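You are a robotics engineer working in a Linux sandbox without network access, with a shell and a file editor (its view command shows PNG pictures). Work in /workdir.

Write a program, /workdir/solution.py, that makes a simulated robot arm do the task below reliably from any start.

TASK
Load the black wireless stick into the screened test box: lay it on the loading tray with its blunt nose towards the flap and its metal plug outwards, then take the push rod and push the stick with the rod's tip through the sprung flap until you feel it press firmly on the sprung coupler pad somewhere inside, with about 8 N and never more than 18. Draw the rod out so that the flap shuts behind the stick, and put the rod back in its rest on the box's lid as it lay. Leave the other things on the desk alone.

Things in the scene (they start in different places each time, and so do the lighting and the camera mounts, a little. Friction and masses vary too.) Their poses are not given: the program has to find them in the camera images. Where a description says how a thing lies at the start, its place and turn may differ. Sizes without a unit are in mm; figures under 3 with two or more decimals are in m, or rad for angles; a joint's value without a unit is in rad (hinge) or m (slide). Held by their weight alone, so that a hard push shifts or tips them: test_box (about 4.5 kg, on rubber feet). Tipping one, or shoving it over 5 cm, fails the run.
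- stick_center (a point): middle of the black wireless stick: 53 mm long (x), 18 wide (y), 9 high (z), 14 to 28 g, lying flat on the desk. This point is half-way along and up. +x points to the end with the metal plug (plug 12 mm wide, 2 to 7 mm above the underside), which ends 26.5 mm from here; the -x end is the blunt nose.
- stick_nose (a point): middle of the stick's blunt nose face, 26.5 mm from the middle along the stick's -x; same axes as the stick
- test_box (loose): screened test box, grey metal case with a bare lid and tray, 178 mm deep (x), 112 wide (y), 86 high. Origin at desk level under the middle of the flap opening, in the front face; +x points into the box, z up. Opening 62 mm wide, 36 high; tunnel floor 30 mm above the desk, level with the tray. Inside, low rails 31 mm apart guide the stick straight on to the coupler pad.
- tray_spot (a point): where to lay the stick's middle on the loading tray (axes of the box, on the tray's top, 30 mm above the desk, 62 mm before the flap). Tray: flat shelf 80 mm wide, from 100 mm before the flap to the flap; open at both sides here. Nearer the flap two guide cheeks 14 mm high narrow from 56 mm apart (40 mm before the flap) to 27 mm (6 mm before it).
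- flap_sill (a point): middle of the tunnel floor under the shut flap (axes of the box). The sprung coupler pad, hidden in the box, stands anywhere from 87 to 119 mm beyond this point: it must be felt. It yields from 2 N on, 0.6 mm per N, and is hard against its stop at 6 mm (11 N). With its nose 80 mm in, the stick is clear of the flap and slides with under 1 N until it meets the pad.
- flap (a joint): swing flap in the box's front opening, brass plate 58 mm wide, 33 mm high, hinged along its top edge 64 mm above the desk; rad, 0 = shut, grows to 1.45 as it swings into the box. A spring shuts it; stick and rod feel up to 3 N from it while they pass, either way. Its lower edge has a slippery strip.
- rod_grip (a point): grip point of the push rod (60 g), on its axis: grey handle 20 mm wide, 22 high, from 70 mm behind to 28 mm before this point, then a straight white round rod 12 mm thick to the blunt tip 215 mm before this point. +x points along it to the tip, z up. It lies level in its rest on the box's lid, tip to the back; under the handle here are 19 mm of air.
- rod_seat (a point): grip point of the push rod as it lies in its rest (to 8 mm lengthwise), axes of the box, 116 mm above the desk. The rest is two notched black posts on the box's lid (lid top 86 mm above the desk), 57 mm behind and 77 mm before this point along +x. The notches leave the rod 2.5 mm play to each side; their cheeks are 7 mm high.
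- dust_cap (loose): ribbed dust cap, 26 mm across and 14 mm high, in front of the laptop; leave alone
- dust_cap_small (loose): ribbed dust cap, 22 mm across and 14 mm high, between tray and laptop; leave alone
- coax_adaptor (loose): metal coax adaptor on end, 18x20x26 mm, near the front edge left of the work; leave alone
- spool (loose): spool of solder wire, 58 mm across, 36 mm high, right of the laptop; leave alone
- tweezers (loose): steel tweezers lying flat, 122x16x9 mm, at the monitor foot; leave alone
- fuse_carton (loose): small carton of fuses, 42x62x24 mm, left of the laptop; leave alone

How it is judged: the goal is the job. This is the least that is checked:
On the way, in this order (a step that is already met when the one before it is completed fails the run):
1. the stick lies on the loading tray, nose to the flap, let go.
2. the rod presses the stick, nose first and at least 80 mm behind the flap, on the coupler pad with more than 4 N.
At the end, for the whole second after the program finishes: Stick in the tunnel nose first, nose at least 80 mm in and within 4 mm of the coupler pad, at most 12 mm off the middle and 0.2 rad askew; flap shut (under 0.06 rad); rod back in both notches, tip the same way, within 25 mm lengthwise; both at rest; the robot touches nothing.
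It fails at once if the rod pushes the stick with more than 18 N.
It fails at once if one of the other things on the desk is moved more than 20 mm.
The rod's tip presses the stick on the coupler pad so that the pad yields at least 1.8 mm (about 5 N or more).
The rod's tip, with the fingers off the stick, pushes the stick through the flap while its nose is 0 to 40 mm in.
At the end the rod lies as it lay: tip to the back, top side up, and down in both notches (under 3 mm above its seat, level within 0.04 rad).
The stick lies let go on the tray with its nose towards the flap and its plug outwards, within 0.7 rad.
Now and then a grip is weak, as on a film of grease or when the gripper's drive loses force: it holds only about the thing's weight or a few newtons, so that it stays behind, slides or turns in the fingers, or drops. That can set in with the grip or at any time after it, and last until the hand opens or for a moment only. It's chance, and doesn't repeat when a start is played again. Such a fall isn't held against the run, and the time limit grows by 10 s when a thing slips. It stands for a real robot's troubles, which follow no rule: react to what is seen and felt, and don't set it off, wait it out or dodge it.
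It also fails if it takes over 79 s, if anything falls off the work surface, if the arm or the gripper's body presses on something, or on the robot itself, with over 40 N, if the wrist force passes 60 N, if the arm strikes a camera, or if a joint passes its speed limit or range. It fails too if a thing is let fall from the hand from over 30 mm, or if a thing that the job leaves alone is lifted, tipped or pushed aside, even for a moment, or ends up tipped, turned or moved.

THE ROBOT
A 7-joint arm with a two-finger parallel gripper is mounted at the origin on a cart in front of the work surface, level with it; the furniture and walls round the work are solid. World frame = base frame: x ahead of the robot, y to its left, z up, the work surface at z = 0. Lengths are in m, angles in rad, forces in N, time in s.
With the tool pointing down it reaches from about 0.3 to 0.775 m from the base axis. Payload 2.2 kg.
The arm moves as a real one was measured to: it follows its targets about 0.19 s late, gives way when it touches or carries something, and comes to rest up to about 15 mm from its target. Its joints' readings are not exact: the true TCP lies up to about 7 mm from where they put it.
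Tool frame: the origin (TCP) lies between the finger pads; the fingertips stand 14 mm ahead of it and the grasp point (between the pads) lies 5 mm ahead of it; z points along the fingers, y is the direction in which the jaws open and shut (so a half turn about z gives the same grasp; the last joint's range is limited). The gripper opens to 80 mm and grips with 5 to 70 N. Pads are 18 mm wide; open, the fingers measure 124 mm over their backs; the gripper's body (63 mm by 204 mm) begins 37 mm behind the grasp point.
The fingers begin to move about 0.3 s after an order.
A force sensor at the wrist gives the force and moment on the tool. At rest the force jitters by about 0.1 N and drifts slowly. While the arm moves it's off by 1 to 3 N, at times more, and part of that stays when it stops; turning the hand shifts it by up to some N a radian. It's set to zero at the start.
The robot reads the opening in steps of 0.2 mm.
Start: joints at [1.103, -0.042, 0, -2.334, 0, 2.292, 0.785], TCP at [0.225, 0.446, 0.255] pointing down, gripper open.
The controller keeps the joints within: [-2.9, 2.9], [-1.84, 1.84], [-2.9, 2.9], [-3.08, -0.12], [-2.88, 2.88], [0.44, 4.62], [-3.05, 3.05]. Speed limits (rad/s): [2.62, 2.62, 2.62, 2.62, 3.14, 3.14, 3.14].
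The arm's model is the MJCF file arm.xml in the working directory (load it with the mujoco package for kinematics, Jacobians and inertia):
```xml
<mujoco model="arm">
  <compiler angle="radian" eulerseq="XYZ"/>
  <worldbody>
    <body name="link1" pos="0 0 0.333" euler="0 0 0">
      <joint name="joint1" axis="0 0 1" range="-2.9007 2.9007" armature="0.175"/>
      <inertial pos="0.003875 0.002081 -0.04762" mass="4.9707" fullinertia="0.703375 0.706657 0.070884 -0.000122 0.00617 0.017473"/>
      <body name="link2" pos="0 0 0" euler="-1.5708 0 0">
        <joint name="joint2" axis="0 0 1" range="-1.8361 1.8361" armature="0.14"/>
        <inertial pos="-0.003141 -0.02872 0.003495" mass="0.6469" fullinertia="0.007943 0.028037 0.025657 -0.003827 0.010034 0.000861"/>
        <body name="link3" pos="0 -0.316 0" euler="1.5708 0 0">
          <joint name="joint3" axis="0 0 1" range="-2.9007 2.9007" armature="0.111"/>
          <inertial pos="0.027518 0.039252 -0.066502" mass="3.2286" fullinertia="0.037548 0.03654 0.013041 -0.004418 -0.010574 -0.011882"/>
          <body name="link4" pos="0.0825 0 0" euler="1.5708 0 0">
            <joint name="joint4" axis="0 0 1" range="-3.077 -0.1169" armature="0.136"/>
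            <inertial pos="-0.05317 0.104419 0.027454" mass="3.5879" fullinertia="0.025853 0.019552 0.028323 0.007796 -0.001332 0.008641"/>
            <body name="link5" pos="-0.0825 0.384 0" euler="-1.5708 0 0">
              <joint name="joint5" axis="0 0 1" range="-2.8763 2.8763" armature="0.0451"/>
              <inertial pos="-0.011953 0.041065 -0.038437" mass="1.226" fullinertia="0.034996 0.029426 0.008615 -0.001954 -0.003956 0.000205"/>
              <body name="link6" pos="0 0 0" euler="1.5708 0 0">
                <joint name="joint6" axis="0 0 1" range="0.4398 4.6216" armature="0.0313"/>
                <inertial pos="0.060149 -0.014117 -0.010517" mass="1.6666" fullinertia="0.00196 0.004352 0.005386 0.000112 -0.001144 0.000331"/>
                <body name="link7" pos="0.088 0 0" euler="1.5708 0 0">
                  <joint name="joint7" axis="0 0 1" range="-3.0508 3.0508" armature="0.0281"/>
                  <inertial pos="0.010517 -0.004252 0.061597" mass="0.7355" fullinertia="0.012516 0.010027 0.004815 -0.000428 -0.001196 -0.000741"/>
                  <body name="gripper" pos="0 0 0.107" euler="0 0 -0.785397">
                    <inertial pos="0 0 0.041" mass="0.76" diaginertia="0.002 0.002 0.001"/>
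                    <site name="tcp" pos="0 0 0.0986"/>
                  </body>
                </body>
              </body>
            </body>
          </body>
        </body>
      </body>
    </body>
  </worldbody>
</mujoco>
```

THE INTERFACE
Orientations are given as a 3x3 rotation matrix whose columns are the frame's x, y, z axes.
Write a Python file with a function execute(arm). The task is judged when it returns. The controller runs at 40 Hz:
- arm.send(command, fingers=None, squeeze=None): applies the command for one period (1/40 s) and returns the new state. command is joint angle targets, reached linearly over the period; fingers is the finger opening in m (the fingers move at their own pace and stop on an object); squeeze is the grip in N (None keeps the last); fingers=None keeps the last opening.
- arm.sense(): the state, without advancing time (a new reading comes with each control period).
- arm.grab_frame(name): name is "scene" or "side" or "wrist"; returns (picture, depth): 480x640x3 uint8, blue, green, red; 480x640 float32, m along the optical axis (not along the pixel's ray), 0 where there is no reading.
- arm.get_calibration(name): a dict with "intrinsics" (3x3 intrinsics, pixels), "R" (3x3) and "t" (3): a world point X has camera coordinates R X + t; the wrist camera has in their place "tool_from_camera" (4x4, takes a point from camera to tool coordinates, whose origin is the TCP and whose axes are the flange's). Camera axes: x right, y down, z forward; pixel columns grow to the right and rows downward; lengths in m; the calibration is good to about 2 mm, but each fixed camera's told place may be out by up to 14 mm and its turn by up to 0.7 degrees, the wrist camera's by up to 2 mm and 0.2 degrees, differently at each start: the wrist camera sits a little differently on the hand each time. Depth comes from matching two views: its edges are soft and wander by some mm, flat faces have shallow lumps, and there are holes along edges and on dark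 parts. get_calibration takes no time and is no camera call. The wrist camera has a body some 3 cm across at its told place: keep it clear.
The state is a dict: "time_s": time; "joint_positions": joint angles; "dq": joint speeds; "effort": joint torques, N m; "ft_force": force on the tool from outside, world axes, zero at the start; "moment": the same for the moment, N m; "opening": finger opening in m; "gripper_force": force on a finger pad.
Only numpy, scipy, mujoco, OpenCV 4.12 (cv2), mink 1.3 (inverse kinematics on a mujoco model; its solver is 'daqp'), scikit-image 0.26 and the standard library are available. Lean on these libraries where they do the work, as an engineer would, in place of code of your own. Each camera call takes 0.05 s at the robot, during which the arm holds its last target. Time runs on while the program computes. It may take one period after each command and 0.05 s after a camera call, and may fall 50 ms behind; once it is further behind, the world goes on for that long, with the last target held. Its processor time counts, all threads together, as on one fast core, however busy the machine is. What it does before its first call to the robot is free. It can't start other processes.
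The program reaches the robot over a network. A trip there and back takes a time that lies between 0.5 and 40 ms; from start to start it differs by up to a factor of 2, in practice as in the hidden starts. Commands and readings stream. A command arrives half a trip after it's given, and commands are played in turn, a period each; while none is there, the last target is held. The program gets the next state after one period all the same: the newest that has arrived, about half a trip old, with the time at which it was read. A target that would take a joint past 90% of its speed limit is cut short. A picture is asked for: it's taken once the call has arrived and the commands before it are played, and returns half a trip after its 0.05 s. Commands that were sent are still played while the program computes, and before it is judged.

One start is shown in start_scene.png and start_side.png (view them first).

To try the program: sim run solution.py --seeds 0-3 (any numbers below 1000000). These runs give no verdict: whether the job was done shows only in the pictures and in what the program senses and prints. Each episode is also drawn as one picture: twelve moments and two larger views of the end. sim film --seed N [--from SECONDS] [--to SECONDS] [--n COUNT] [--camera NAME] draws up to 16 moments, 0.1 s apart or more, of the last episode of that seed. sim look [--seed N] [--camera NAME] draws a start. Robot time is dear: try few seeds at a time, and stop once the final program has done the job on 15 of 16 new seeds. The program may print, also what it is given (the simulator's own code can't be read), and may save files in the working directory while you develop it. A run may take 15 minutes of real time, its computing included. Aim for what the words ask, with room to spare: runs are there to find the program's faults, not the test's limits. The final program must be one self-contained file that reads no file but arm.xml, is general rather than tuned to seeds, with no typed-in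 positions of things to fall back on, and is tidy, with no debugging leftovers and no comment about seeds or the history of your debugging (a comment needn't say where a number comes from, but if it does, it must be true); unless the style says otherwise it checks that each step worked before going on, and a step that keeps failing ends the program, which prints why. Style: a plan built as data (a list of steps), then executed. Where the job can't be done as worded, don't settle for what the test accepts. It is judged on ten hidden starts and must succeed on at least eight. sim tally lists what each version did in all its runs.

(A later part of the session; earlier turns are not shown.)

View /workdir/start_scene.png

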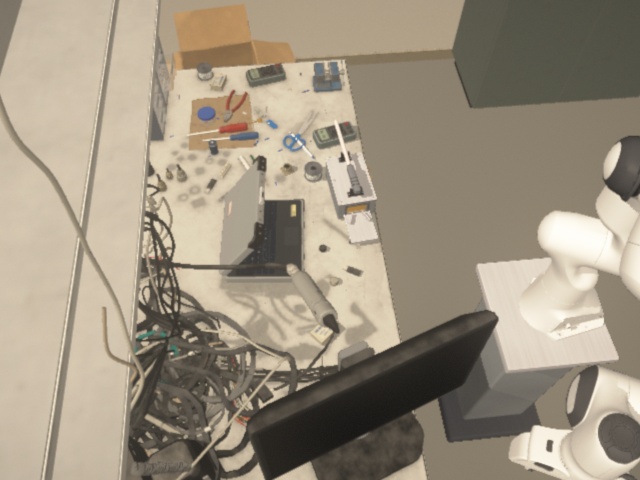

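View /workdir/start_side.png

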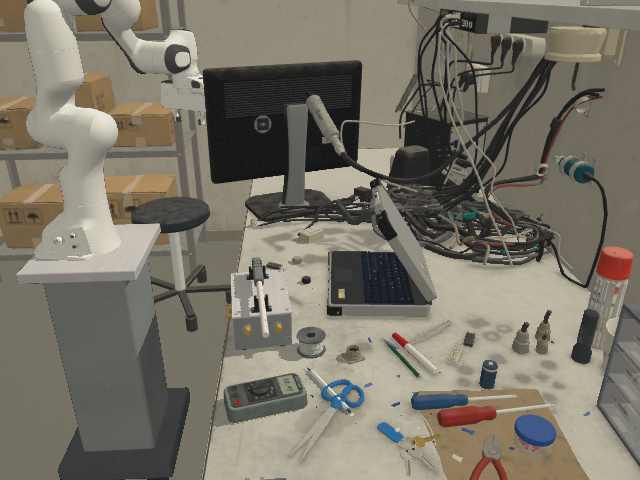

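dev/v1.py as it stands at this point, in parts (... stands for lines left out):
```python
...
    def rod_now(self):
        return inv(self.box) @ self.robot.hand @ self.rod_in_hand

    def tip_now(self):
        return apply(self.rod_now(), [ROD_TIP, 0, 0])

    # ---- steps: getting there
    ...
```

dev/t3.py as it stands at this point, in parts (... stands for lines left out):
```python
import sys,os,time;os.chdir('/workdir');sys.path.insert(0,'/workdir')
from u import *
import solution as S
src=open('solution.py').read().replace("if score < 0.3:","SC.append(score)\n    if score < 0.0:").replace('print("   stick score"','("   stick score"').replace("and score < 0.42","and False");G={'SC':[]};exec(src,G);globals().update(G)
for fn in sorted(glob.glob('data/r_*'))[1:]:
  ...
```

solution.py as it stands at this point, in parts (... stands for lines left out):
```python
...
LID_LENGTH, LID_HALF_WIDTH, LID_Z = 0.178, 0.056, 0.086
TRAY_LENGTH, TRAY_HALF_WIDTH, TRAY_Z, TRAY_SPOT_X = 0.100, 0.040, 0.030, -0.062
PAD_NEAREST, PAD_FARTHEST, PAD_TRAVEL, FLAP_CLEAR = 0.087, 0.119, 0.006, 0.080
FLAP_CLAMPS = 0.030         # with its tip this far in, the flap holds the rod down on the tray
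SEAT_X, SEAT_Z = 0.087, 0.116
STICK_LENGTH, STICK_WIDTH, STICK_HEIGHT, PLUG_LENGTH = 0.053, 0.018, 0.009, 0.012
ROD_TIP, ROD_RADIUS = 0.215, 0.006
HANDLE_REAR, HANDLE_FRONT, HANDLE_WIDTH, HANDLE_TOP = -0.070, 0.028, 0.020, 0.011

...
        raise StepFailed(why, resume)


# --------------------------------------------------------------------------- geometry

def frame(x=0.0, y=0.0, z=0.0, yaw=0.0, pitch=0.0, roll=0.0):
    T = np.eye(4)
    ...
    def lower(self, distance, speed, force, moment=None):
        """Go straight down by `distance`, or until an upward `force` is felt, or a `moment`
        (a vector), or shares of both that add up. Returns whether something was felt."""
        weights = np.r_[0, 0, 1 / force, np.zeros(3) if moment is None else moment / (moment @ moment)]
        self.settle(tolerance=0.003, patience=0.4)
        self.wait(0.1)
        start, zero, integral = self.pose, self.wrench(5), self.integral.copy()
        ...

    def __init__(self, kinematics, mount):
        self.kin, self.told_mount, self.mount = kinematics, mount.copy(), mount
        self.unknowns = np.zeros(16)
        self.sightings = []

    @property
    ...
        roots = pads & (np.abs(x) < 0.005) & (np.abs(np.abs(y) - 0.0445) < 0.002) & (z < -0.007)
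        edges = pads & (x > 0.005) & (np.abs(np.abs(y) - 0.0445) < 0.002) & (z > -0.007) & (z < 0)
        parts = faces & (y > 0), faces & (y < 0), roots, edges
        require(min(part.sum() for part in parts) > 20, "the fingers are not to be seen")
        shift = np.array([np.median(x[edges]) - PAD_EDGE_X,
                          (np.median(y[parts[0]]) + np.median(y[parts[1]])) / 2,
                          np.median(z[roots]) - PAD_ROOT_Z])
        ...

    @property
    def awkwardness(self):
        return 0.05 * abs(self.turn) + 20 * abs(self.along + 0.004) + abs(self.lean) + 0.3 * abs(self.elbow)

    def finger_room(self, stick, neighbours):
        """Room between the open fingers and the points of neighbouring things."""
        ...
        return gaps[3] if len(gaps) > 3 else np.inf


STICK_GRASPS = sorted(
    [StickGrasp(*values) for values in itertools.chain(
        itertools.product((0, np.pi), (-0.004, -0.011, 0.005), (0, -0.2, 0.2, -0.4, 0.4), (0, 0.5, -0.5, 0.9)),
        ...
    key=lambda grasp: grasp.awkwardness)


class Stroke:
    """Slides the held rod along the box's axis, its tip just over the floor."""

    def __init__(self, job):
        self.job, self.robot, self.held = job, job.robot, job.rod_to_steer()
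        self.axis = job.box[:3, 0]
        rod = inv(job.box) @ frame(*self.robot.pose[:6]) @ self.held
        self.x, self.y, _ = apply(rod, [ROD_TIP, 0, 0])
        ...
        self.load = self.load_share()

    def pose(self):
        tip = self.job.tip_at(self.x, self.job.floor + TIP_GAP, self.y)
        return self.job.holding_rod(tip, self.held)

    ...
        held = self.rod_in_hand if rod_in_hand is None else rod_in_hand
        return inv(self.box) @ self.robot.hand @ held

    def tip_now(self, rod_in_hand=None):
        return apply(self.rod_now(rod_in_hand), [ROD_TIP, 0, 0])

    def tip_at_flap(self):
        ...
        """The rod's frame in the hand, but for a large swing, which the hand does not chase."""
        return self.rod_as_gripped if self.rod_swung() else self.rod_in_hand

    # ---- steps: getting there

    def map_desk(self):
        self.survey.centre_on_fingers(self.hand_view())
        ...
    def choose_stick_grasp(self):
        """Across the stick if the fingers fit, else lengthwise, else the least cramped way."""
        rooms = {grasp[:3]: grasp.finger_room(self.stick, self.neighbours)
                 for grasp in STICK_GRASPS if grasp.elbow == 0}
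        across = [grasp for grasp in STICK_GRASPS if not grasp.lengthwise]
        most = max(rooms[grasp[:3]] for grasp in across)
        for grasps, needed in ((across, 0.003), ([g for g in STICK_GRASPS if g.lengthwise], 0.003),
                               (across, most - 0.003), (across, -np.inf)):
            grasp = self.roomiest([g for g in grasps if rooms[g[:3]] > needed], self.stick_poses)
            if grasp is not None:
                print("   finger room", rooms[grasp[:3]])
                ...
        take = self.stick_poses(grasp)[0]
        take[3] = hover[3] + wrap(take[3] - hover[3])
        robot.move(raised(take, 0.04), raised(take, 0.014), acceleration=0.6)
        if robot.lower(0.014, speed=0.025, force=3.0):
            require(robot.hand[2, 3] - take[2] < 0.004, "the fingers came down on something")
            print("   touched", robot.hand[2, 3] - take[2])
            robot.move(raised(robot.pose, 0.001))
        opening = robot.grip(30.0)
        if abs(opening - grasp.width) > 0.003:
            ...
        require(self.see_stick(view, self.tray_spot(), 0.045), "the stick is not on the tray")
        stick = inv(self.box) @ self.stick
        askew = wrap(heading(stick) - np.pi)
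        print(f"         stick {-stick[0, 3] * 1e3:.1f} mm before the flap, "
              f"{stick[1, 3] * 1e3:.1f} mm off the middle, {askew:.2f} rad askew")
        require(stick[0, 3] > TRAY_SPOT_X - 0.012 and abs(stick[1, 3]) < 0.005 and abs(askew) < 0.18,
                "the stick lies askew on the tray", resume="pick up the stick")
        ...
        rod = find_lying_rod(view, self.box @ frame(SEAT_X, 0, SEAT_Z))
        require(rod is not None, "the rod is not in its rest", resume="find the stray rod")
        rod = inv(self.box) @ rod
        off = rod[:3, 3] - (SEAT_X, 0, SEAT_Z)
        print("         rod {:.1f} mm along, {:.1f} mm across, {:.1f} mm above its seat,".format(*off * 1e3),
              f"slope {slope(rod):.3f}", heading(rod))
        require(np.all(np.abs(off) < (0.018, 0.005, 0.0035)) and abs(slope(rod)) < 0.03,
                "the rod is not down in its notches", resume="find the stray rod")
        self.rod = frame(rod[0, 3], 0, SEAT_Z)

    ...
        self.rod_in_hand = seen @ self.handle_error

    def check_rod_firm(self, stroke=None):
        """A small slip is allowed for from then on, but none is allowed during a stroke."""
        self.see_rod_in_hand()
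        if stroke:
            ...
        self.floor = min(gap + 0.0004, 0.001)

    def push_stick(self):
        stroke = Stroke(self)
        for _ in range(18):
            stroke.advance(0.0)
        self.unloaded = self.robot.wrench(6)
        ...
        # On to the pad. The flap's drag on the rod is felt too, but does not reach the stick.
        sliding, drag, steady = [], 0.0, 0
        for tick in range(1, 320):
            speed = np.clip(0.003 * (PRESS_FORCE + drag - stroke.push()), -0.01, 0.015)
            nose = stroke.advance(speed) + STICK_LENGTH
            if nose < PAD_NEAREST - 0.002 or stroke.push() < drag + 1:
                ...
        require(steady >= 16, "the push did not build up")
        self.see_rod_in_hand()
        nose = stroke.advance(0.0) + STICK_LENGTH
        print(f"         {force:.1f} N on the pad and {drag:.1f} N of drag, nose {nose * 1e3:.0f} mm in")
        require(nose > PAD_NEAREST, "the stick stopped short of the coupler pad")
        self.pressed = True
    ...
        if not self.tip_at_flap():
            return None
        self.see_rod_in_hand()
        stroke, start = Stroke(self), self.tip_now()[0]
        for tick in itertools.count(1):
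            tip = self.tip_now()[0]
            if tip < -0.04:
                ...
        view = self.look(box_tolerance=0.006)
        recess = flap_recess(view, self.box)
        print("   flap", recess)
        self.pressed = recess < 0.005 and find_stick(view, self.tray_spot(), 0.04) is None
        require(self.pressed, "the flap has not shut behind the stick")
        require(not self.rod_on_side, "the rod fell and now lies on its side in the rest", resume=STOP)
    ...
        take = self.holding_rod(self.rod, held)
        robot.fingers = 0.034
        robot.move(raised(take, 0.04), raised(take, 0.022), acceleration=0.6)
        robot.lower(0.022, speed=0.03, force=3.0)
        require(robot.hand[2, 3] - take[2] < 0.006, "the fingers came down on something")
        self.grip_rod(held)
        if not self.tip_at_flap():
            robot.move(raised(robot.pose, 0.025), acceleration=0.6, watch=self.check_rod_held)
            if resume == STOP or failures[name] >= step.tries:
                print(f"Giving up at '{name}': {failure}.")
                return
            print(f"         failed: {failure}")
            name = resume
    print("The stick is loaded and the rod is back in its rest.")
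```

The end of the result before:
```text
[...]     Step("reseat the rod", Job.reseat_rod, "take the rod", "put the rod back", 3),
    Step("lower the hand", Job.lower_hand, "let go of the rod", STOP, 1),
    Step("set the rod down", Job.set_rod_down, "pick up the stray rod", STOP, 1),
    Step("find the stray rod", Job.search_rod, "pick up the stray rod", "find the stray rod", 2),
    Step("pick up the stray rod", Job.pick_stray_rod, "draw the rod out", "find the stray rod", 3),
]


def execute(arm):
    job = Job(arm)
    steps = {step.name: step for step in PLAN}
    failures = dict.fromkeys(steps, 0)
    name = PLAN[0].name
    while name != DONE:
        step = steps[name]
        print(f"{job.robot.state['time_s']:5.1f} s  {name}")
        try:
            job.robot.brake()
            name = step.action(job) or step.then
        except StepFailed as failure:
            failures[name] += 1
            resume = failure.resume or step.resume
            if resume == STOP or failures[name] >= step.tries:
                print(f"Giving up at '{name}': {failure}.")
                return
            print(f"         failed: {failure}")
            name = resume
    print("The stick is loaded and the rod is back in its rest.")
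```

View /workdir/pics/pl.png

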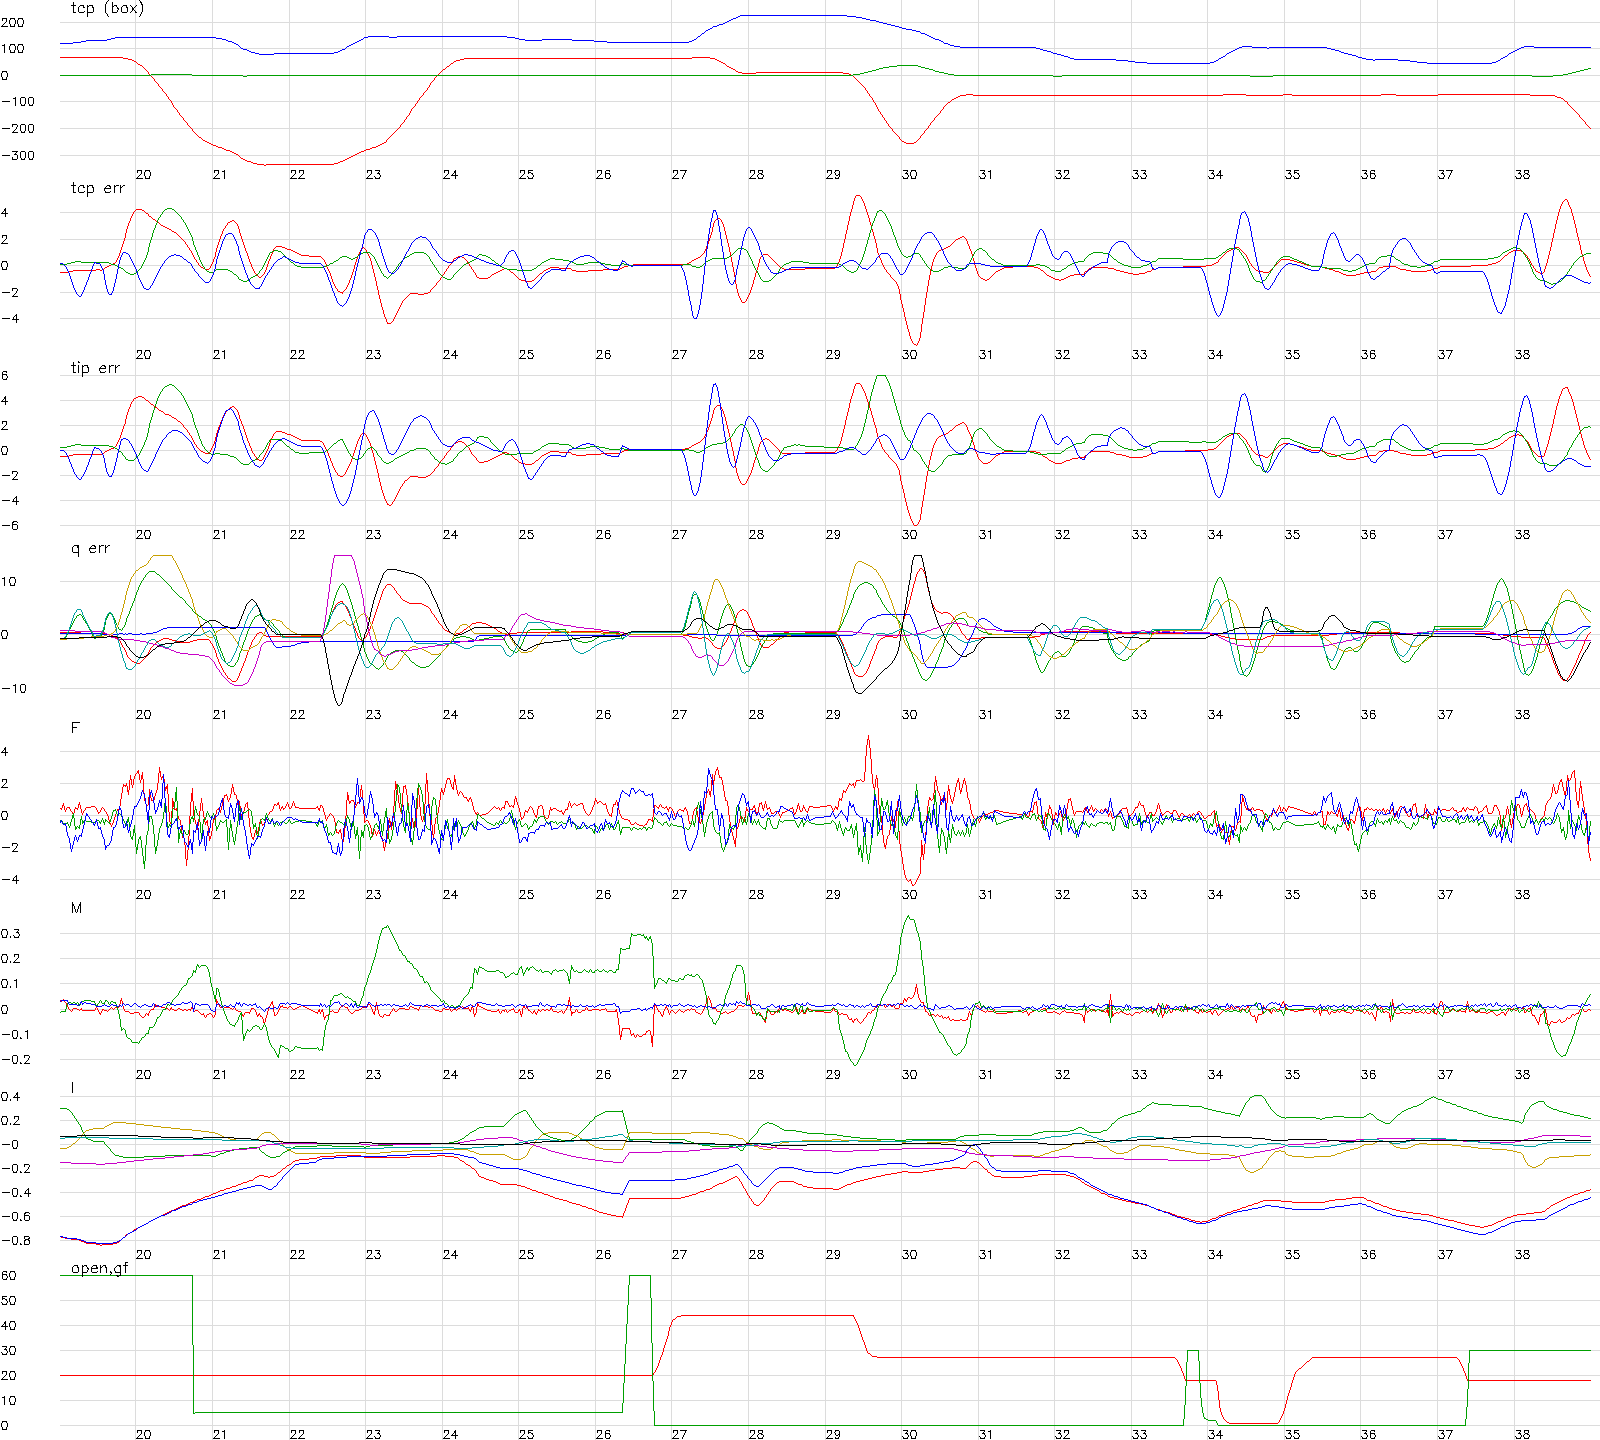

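```bash
cd /workdir; cp solution.py dev/v2_debug.py; python - <<'E'
import re
s=open('solution.py').read()
def rep(a,b):
    global s
    assert s.count(a)==1,(s.count(a),a)
    s=s.replace(a,b)
s=re.sub(r'(?m)^ *print\("   [a-z].*\n','',s)
rep('''        if robot.lower(0.014, speed=0.025, force=3.0):
            require(robot.hand[2, 3] - take[2] < 0.004, "the fingers came down on something")
            robot.move(raised(robot.pose, 0.001))
''','''        self.reach_down(take, hover)
''')
rep('''        robot.lower(0.022, speed=0.03, force=3.0)
        require(robot.hand[2, 3] - take[2] < 0.006, "the fingers came down on something")
''','''        self.reach_down(take, hover)
''')
rep('''    # ---- steps: getting there
''','''    def reach_down(self, take, hover):
        """Feel the last of the way down to a grasp; back off if something is in the way."""
        robot = self.robot
        if robot.lower(robot.pose[2] - take[2], speed=0.025, force=3.0):
            blocked = robot.hand[2, 3] - take[2] > 0.004
            robot.move(hover if blocked else raised(robot.pose, 0.001))
            require(not blocked, "the fingers came down on something")

    # ---- steps: getting there
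''')
rep('''        require(min(part.sum() for part in parts) > 20, "the fingers are not to be seen")
''','''        if min(part.sum() for part in parts) < 20:
            return      # the mount as told is then the best there is
''')
rep('''    """Slides the held rod along the box's axis, its tip just over the floor."""

    def __init__(self, job):
        self.job, self.robot, self.held = job, job.robot, job.rod_to_steer()
''','''    """Slides the held rod along the box's axis, its tip `gap` over the floor."""

    def __init__(self, job, gap):
        self.job, self.robot, self.held, self.gap = job, job.robot, job.rod_to_steer(), gap
''')
rep("self.job.floor + TIP_GAP, self.y)","self.job.floor + self.gap, self.y)")
rep("        stroke = Stroke(self)\n","        stroke = Stroke(self, TIP_GAP)\n")
rep('''        stroke, start = Stroke(self), self.tip_now()[0]
''','''        # A rod that has fallen may lie on top of the stick, and must then pass over it.
        stroke = Stroke(self, TIP_GAP if self.stick_under_flap() else STICK_HEIGHT + 0.004)
        start = self.tip_now()[0]
''')
rep("FLAP_CLAMPS = 0.030         # with its tip this far in, the flap holds the rod down on the tray","FLAP_CLAMPS = 0.022         # with its tip this far in, the flap bears down on the rod")
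rep("0.003 * (PRESS_FORCE + drag","0.0024 * (PRESS_FORCE + drag")
rep('"""A small slip is allowed for from then on, but none is allowed during a stroke."""','"""Fail on a weak grip or a slip. Between strokes, a small slip is just allowed for."""')
rep('''        off = rod[:3, 3] - (SEAT_X, 0, SEAT_Z)
        print("         rod {:.1f} mm along, {:.1f} mm across, {:.1f} mm above its seat,".format(*off * 1e3),
              f"slope {slope(rod):.3f}", heading(rod))
        require(np.all(np.abs(off) < (0.018, 0.005, 0.0035)) and abs(slope(rod)) < 0.03,
''','''        off = rod[:3, 3] - ((SEAT_X, 0, SEAT_Z) if self.seat is None else self.seat[:3, 3])
        report("rod {:.1f} mm along, {:.1f} mm across and {:.1f} mm above its seat".format(*off * 1e3))
        require(np.all(np.abs(off) < (0.015, 0.005, 0.0035)) and abs(slope(rod)) < 0.03,
''')
rep('''        print(f"         stick {-stick[0, 3] * 1e3:.1f} mm before the flap, "
              f"{stick''','''        report(f"stick {-stick[0, 3] * 1e3:.1f} mm before the flap, "
               f"{stick''')
rep('print(f"         {force:.1f} N on','report(f"{force:.1f} N on')
rep('print(f"         failed: {failure}")','report(f"failed: {failure}")')
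rep('''        self.pressed = recess < 0.005''','''        report(f"flap {recess * 1e3:.1f} mm behind the front face")
        self.pressed = recess < 0.005''')
rep('''# --------------------------------------------------------------------------- geometry
''','''def report(line):
    print(" " * 9 + line)


# --------------------------------------------------------------------------- geometry
''')
rep('''    def tip_now(self, rod_in_hand=None):
        return apply(self.rod_now(rod_in_hand), [ROD_TIP, 0, 0])''','''    def tip_now(self):
        return apply(self.rod_now(), [ROD_TIP, 0, 0])''')
rep('''        return 0.05 * abs(self.turn) + 20 * abs(self.along + 0.004) + abs(self.lean) + 0.3 * abs(self.elbow)
''','''        return (0.05 * abs(self.turn) + 20 * abs(self.along - STICK_BALANCE_X) + abs(self.lean)
                + 0.3 * abs(self.elbow))
''')
i=s.index('STICK_GRASPS = sorted(');j=s.index('class Stroke')
s=s[:i]+'''def stick_grasps(turns, alongs, leans):
    """All combinations, each with several elbow postures, the plainest first."""
    grasps = itertools.product(turns, alongs, leans, (0, 0.5, -0.5, 0.9))
    return sorted(map(StickGrasp._make, grasps), key=lambda grasp: grasp.awkwardness)


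GRASPS_ACROSS = stick_grasps((0, np.pi), (STICK_BALANCE_X, -0.011, 0.005), (0, -0.2, 0.2, -0.4, 0.4))
GRASPS_LENGTHWISE = stick_grasps((np.pi / 2, -np.pi / 2), (0,), (0, -0.15, 0.15))


'''+s[j:]
i=s.index('                 for grasp in STICK_GRASPS if grasp.elbow == 0}');j=s.index('            grasp = self.roomiest([g for g in grasps')
s=s[:i]+'''                 for grasp in GRASPS_ACROSS + GRASPS_LENGTHWISE if grasp.elbow == 0}
        most = max(rooms[grasp[:3]] for grasp in GRASPS_ACROSS)
        for grasps, needed in ((GRASPS_ACROSS, 0.003), (GRASPS_LENGTHWISE, 0.003),
                               (GRASPS_ACROSS, most - 0.003), (GRASPS_ACROSS, -np.inf)):
'''+s[j:]
rep("ROD_TIP, ROD_RADIUS =","STICK_BALANCE_X = -0.004\nROD_TIP, ROD_RADIUS =")
rep('''        self.unknowns = np.zeros(16)
''','''        self.unknowns = np.zeros(16)    # 7 joint offsets, mount shift and turn, box x, y, yaw
''')
rep('''        weights = np.r_[0, 0, 1 / force, np.zeros(3) if moment is None else moment / (moment @ moment)]
''','''        per_moment = np.zeros(3) if moment is None else moment / (moment @ moment)
        weights = np.r_[0, 0, 1 / force, per_moment]
''')
open('solution.py','w').write(s)
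E
grep -n "print(" solution.py; awk 'length>105{print FILENAME": "FNR}' solution.py; python -m pyflakes solution.py 2>&1 | head; python -c "import solution"; time sim run solution.py --seeds 1000-1007
```

```text
64:    print(" " * 9 + line)
1366:        print(f"{job.robot.state['time_s']:5.1f} s  {name}")
1374:                print(f"Giving up at '{name}': {failure}.")
1378:    print("The stick is loaded and the rod is back in its rest.")
seed 1000: ran (47.53 s, 0.78 s of it while the program computed)
  peaks (forces smoothed over 0.04 s; joint_speed as a share of its limit): {'wrist_N': 10.66, 'joint_speed': 0.67}
  printed:
      0.0 s  map the desk
      0.0 s  fly to the box
      3.6 s  measure the box
             rod -5.9 mm along, 0.5 mm across and 0.4 mm above its seat
      4.0 s  find the stick
      5.2 s  pick up the stick
     11.9 s  lay the stick down
     18.0 s  check the tray
             rod 0.4 mm along, 0.7 mm across and 0.5 mm above its seat
             stick 62.5 mm before the flap, 0.9 mm off the middle, 0.01 rad askew
     19.9 s  take the rod
     22.9 s  carry the rod to the tray
     25.5 s  line the rod up
     28.1 s  push the stick in
             8.4 N on the pad and 1.8 N of drag, nose 110 mm in
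     35.7 s  draw the rod out
     39.1 s  put the rod back
     42.8 s  let go of the rod
             rod -0.0 mm along, -0.2 mm across and 0.3 mm above its seat
     45.0 s  check the box
             flap 2.2 mm behind the front face
    The stick is loaded and the rod is back in its rest.
seed 1001: ran (46.85 s, 0.69 s of it while the program computed)
  peaks (forces smoothed over 0.04 s; joint_speed as a share of its limit): {'wrist_N': 10.74, 'joint_speed': 0.67}
  printed:
      0.0 s  map the desk
      0.0 s  fly to the box
      3.8 s  measure the box
             rod -5.5 mm along, 0.4 mm across and 0.4 mm above its seat
      4.1 s  find the stick
      5.3 s  pick up the stick
     12.3 s  lay the stick down
     18.5 s  check the tray
             rod 0.0 mm along, 0.1 mm across and 0.5 mm above its seat
             stick 61.5 mm before the flap, 0.1 mm off the middle, -0.01 rad askew
     20.1 s  take the rod
     23.3 s  carry the rod to the tray
     26.0 s  line the rod up
     28.5 s  push the stick in
             8.5 N on the pad and 1.9 N of drag, nose 95 mm in
     35.0 s  draw the rod out
     38.0 s  put the rod back
     41.7 s  let go of the rod
             rod 0.1 mm along, 0.4 mm across and 0.3 mm above its seat
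     44.0 s  check the box
             flap 2.6 mm behind the front face
    The stick is loaded and the rod is back in its rest.
seed 1002: ran (44.43 s, 0.8 s of it while the program computed)
  peaks (forces smoothed over 0.04 s; joint_speed as a share of its limit): {'wrist_N': 10.44, 'joint_speed': 0.6}
  printed:
      0.0 s  map the desk
      0.0 s  fly to the box
      3.8 s  measure the box
             rod -0.2 mm along, -0.3 mm across and 1.3 mm above its seat
      4.2 s  find the stick
      5.6 s  pick up the stick
     10.5 s  lay the stick down
     15.1 s  check the tray
             rod -0.5 mm along, -0.2 mm across and 1.3 mm above its seat
             stick 63.0 mm before the flap, 0.6 mm off the middle, -0.01 rad askew
     16.9 s  take the rod
     20.2 s  carry the rod to the tray
     23.0 s  line the rod up
     25.4 s  push the stick in
             8.3 N on the pad and 1.7 N of drag, nose 102 mm in
     32.3 s  draw the rod out
     35.5 s  put the rod back
     39.3 s  let go of the rod
             rod 0.2 mm along, -0.1 mm across and 1.4 mm above its seat
     41.6 s  check the box
             flap 1.8 mm behind the front face
    The stick is loaded and the rod is back in its rest.
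seed 1003: ran (50.18 s, 0.92 s of it while the program computed)
  peaks (forces smoothed over 0.04 s; joint_speed as a share of its limit): {'wrist_N': 10.58, 'joint_speed': 0.63}
  printed:
      0.0 s  map the desk
      0.0 s  fly to the box
      3.8 s  measure the box
             rod 2.4 mm along, -0.2 mm across and 1.3 mm above its seat
      4.2 s  find the stick
      5.6 s  pick up the stick
             failed: the stick slipped from the fingers
     11.3 s  pick up the stick
     15.0 s  lay the stick down
     20.0 s  check the tray
             rod 0.2 mm along, 0.1 mm across and 1.3 mm above its seat
             stick 62.0 mm before the flap, 0.4 mm off the middle, 0.01 rad askew
     21.5 s  take the rod
     24.7 s  carry the rod to the tray
     27.6 s  line the rod up
     30.2 s  push the stick in
             8.4 N on the pad and 1.9 N of drag, nose 116 mm in
     38.2 s  draw the rod out
     41.7 s  put the rod back
     45.4 s  let go of the rod
             rod -0.8 mm along, 0.0 mm across and 1.2 mm above its seat
     47.7 s  check the box
             flap 1.6 mm behind the front face
    The stick is loaded and the rod is back in its rest.
seed 1004: ran (44.11 s, 0.7 s of it while the program computed)
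  peaks (forces smoothed over 0.04 s; joint_speed as a share of its limit): {'wrist_N': 10.94, 'joint_speed': 0.63}
  printed:
      0.0 s  map the desk
      0.0 s  fly to the box
      3.7 s  measure the box
             rod 4.1 mm along, 0.3 mm across and 0.7 mm above its seat
      4.0 s  find the stick
      5.3 s  pick up the stick
     10.3 s  lay the stick down
     14.8 s  check the tray
             rod 1.0 mm along, 0.2 mm across and 0.8 mm above its seat
             stick 61.0 mm before the flap, 1.6 mm off the middle, -0.01 rad askew
     16.4 s  take the rod
     19.7 s  carry the rod to the tray
     22.3 s  line the rod up
     24.4 s  push the stick in
             8.5 N on the pad and 2.1 N of drag, nose 113 mm in
     32.2 s  draw the rod out
     35.6 s  put the rod back
     39.4 s  let go of the rod
             rod -0.8 mm along, 0.3 mm across and 0.8 mm above its seat
     41.6 s  check the box
             flap 1.9 mm behind the front face
    The stick is loaded and the rod is back in its rest.
seed 1005: ran (46.42 s, 0.77 s of it while the program computed)
  peaks (forces smoothed over 0.04 s; joint_speed as a share of its limit): {'wrist_N': 11.04, 'joint_speed': 0.6}
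  printed:
      0.0 s  map the desk
      0.0 s  fly to the box
      3.5 s  measure the box
             rod 5.6 mm along, 0.7 mm across and 1.4 mm above its seat
      3.9 s  find the stick
      5.4 s  pick up the stick
     11.1 s  lay the stick down
     15.4 s  check the tray
             rod 0.4 mm along, 0.7 mm across and 1.3 mm above its seat
             stick 62.5 mm before the flap, 0.6 mm off the middle, -0.01 rad askew
     17.2 s  take the rod
     21.0 s  carry the rod to the tray
     23.8 s  line the rod up
     26.1 s  push the stick in
             8.5 N on the pad and 2.5 N of drag, nose 119 mm in
     34.3 s  draw the rod out
     37.8 s  put the rod back
     41.5 s  let go of the rod
             rod 0.1 mm along, -0.6 mm across and 1.2 mm above its seat
     43.9 s  check the box
             flap 2.4 mm behind the front face
    The stick is loaded and the rod is back in its rest.
seed 1006: ran (48.38 s, 0.71 s of it while the program computed)
  peaks (forces smoothed over 0.04 s; joint_speed as a share of its limit): {'wrist_N': 10.75, 'joint_speed': 0.63}
  printed:
      0.0 s  map the desk
      0.0 s  fly to the box
      3.8 s  measure the box
             rod -3.8 mm along, 0.4 mm across and 0.7 mm above its seat
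      4.2 s  find the stick
      5.7 s  pick up the stick
     12.1 s  lay the stick down
     17.7 s  check the tray
             rod -0.0 mm along, 0.2 mm across and 0.8 mm above its seat
             stick 62.0 mm before the flap, 0.6 mm off the middle, -0.01 rad askew
     19.3 s  take the rod
     22.5 s  carry the rod to the tray
     25.3 s  line the rod up
     27.7 s  push the stick in
             8.5 N on the pad and 1.9 N of drag, nose 118 mm in
     35.8 s  draw the rod out
     39.3 s  put the rod back
     43.3 s  let go of the rod
             rod -0.7 mm along, 0.3 mm across and 0.7 mm above its seat
     45.6 s  check the box
             flap 2.3 mm behind the front face
    The stick is loaded and the rod is back in its rest.
seed 1007: ran (49.0 s, 0.73 s of it while the program computed)
  peaks (forces smoothed over 0.04 s; joint_speed as a share of its limit): {'wrist_N': 10.7, 'joint_speed': 0.63}
  printed:
      0.0 s  map the desk
      0.0 s  fly to the box
      3.5 s  measure the box
             rod 4.5 mm along, 0.1 mm across and 0.6 mm above its seat
      3.9 s  find the stick
      5.1 s  pick up the stick
     11.0 s  lay the stick down
     15.6 s  check the tray
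             rod 1.2 mm along, -0.2 mm across and 0.6 mm above its seat
             stick 61.0 mm before the flap, 0.4 mm off the middle, 0.01 rad askew
     17.2 s  take the rod
             failed: the grip on the rod is weak: it has slipped 10 mm and 0.00 rad
     20.5 s  reseat the rod
     21.9 s  take the rod
     23.8 s  carry the rod to the tray
     26.6 s  line the rod up
     28.9 s  push the stick in
             8.4 N on the pad and 2.0 N of drag, nose 111 mm in
     36.5 s  draw the rod out
     40.0 s  put the rod back
     43.8 s  let go of the rod
             rod 0.4 mm along, -0.2 mm across and 0.5 mm above its seat
     46.2 s  check the box
             flap 2.7 mm behind the front face
    The stick is loaded and the rod is back in its rest.
seed 1000 drawn, picture: /workdir/pics/film_31_1000.png
seed 1001 drawn, picture: /workdir/pics/film_31_1001.png
seed 1002 drawn, picture: /workdir/pics/film_31_1002.png
seed 1003 drawn, picture: /workdir/pics/film_31_1003.png
seed 1004 drawn, picture: /workdir/pics/film_31_1004.png
seed 1005 drawn, picture: /workdir/pics/film_31_1005.png
seed 1006 drawn, picture: /workdir/pics/film_31_1006.png
seed 1007 drawn, picture: /workdir/pics/film_31_1007.png
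8 run

real	4m30.777s
user	0m0.051s
sys	0m0.009s
```

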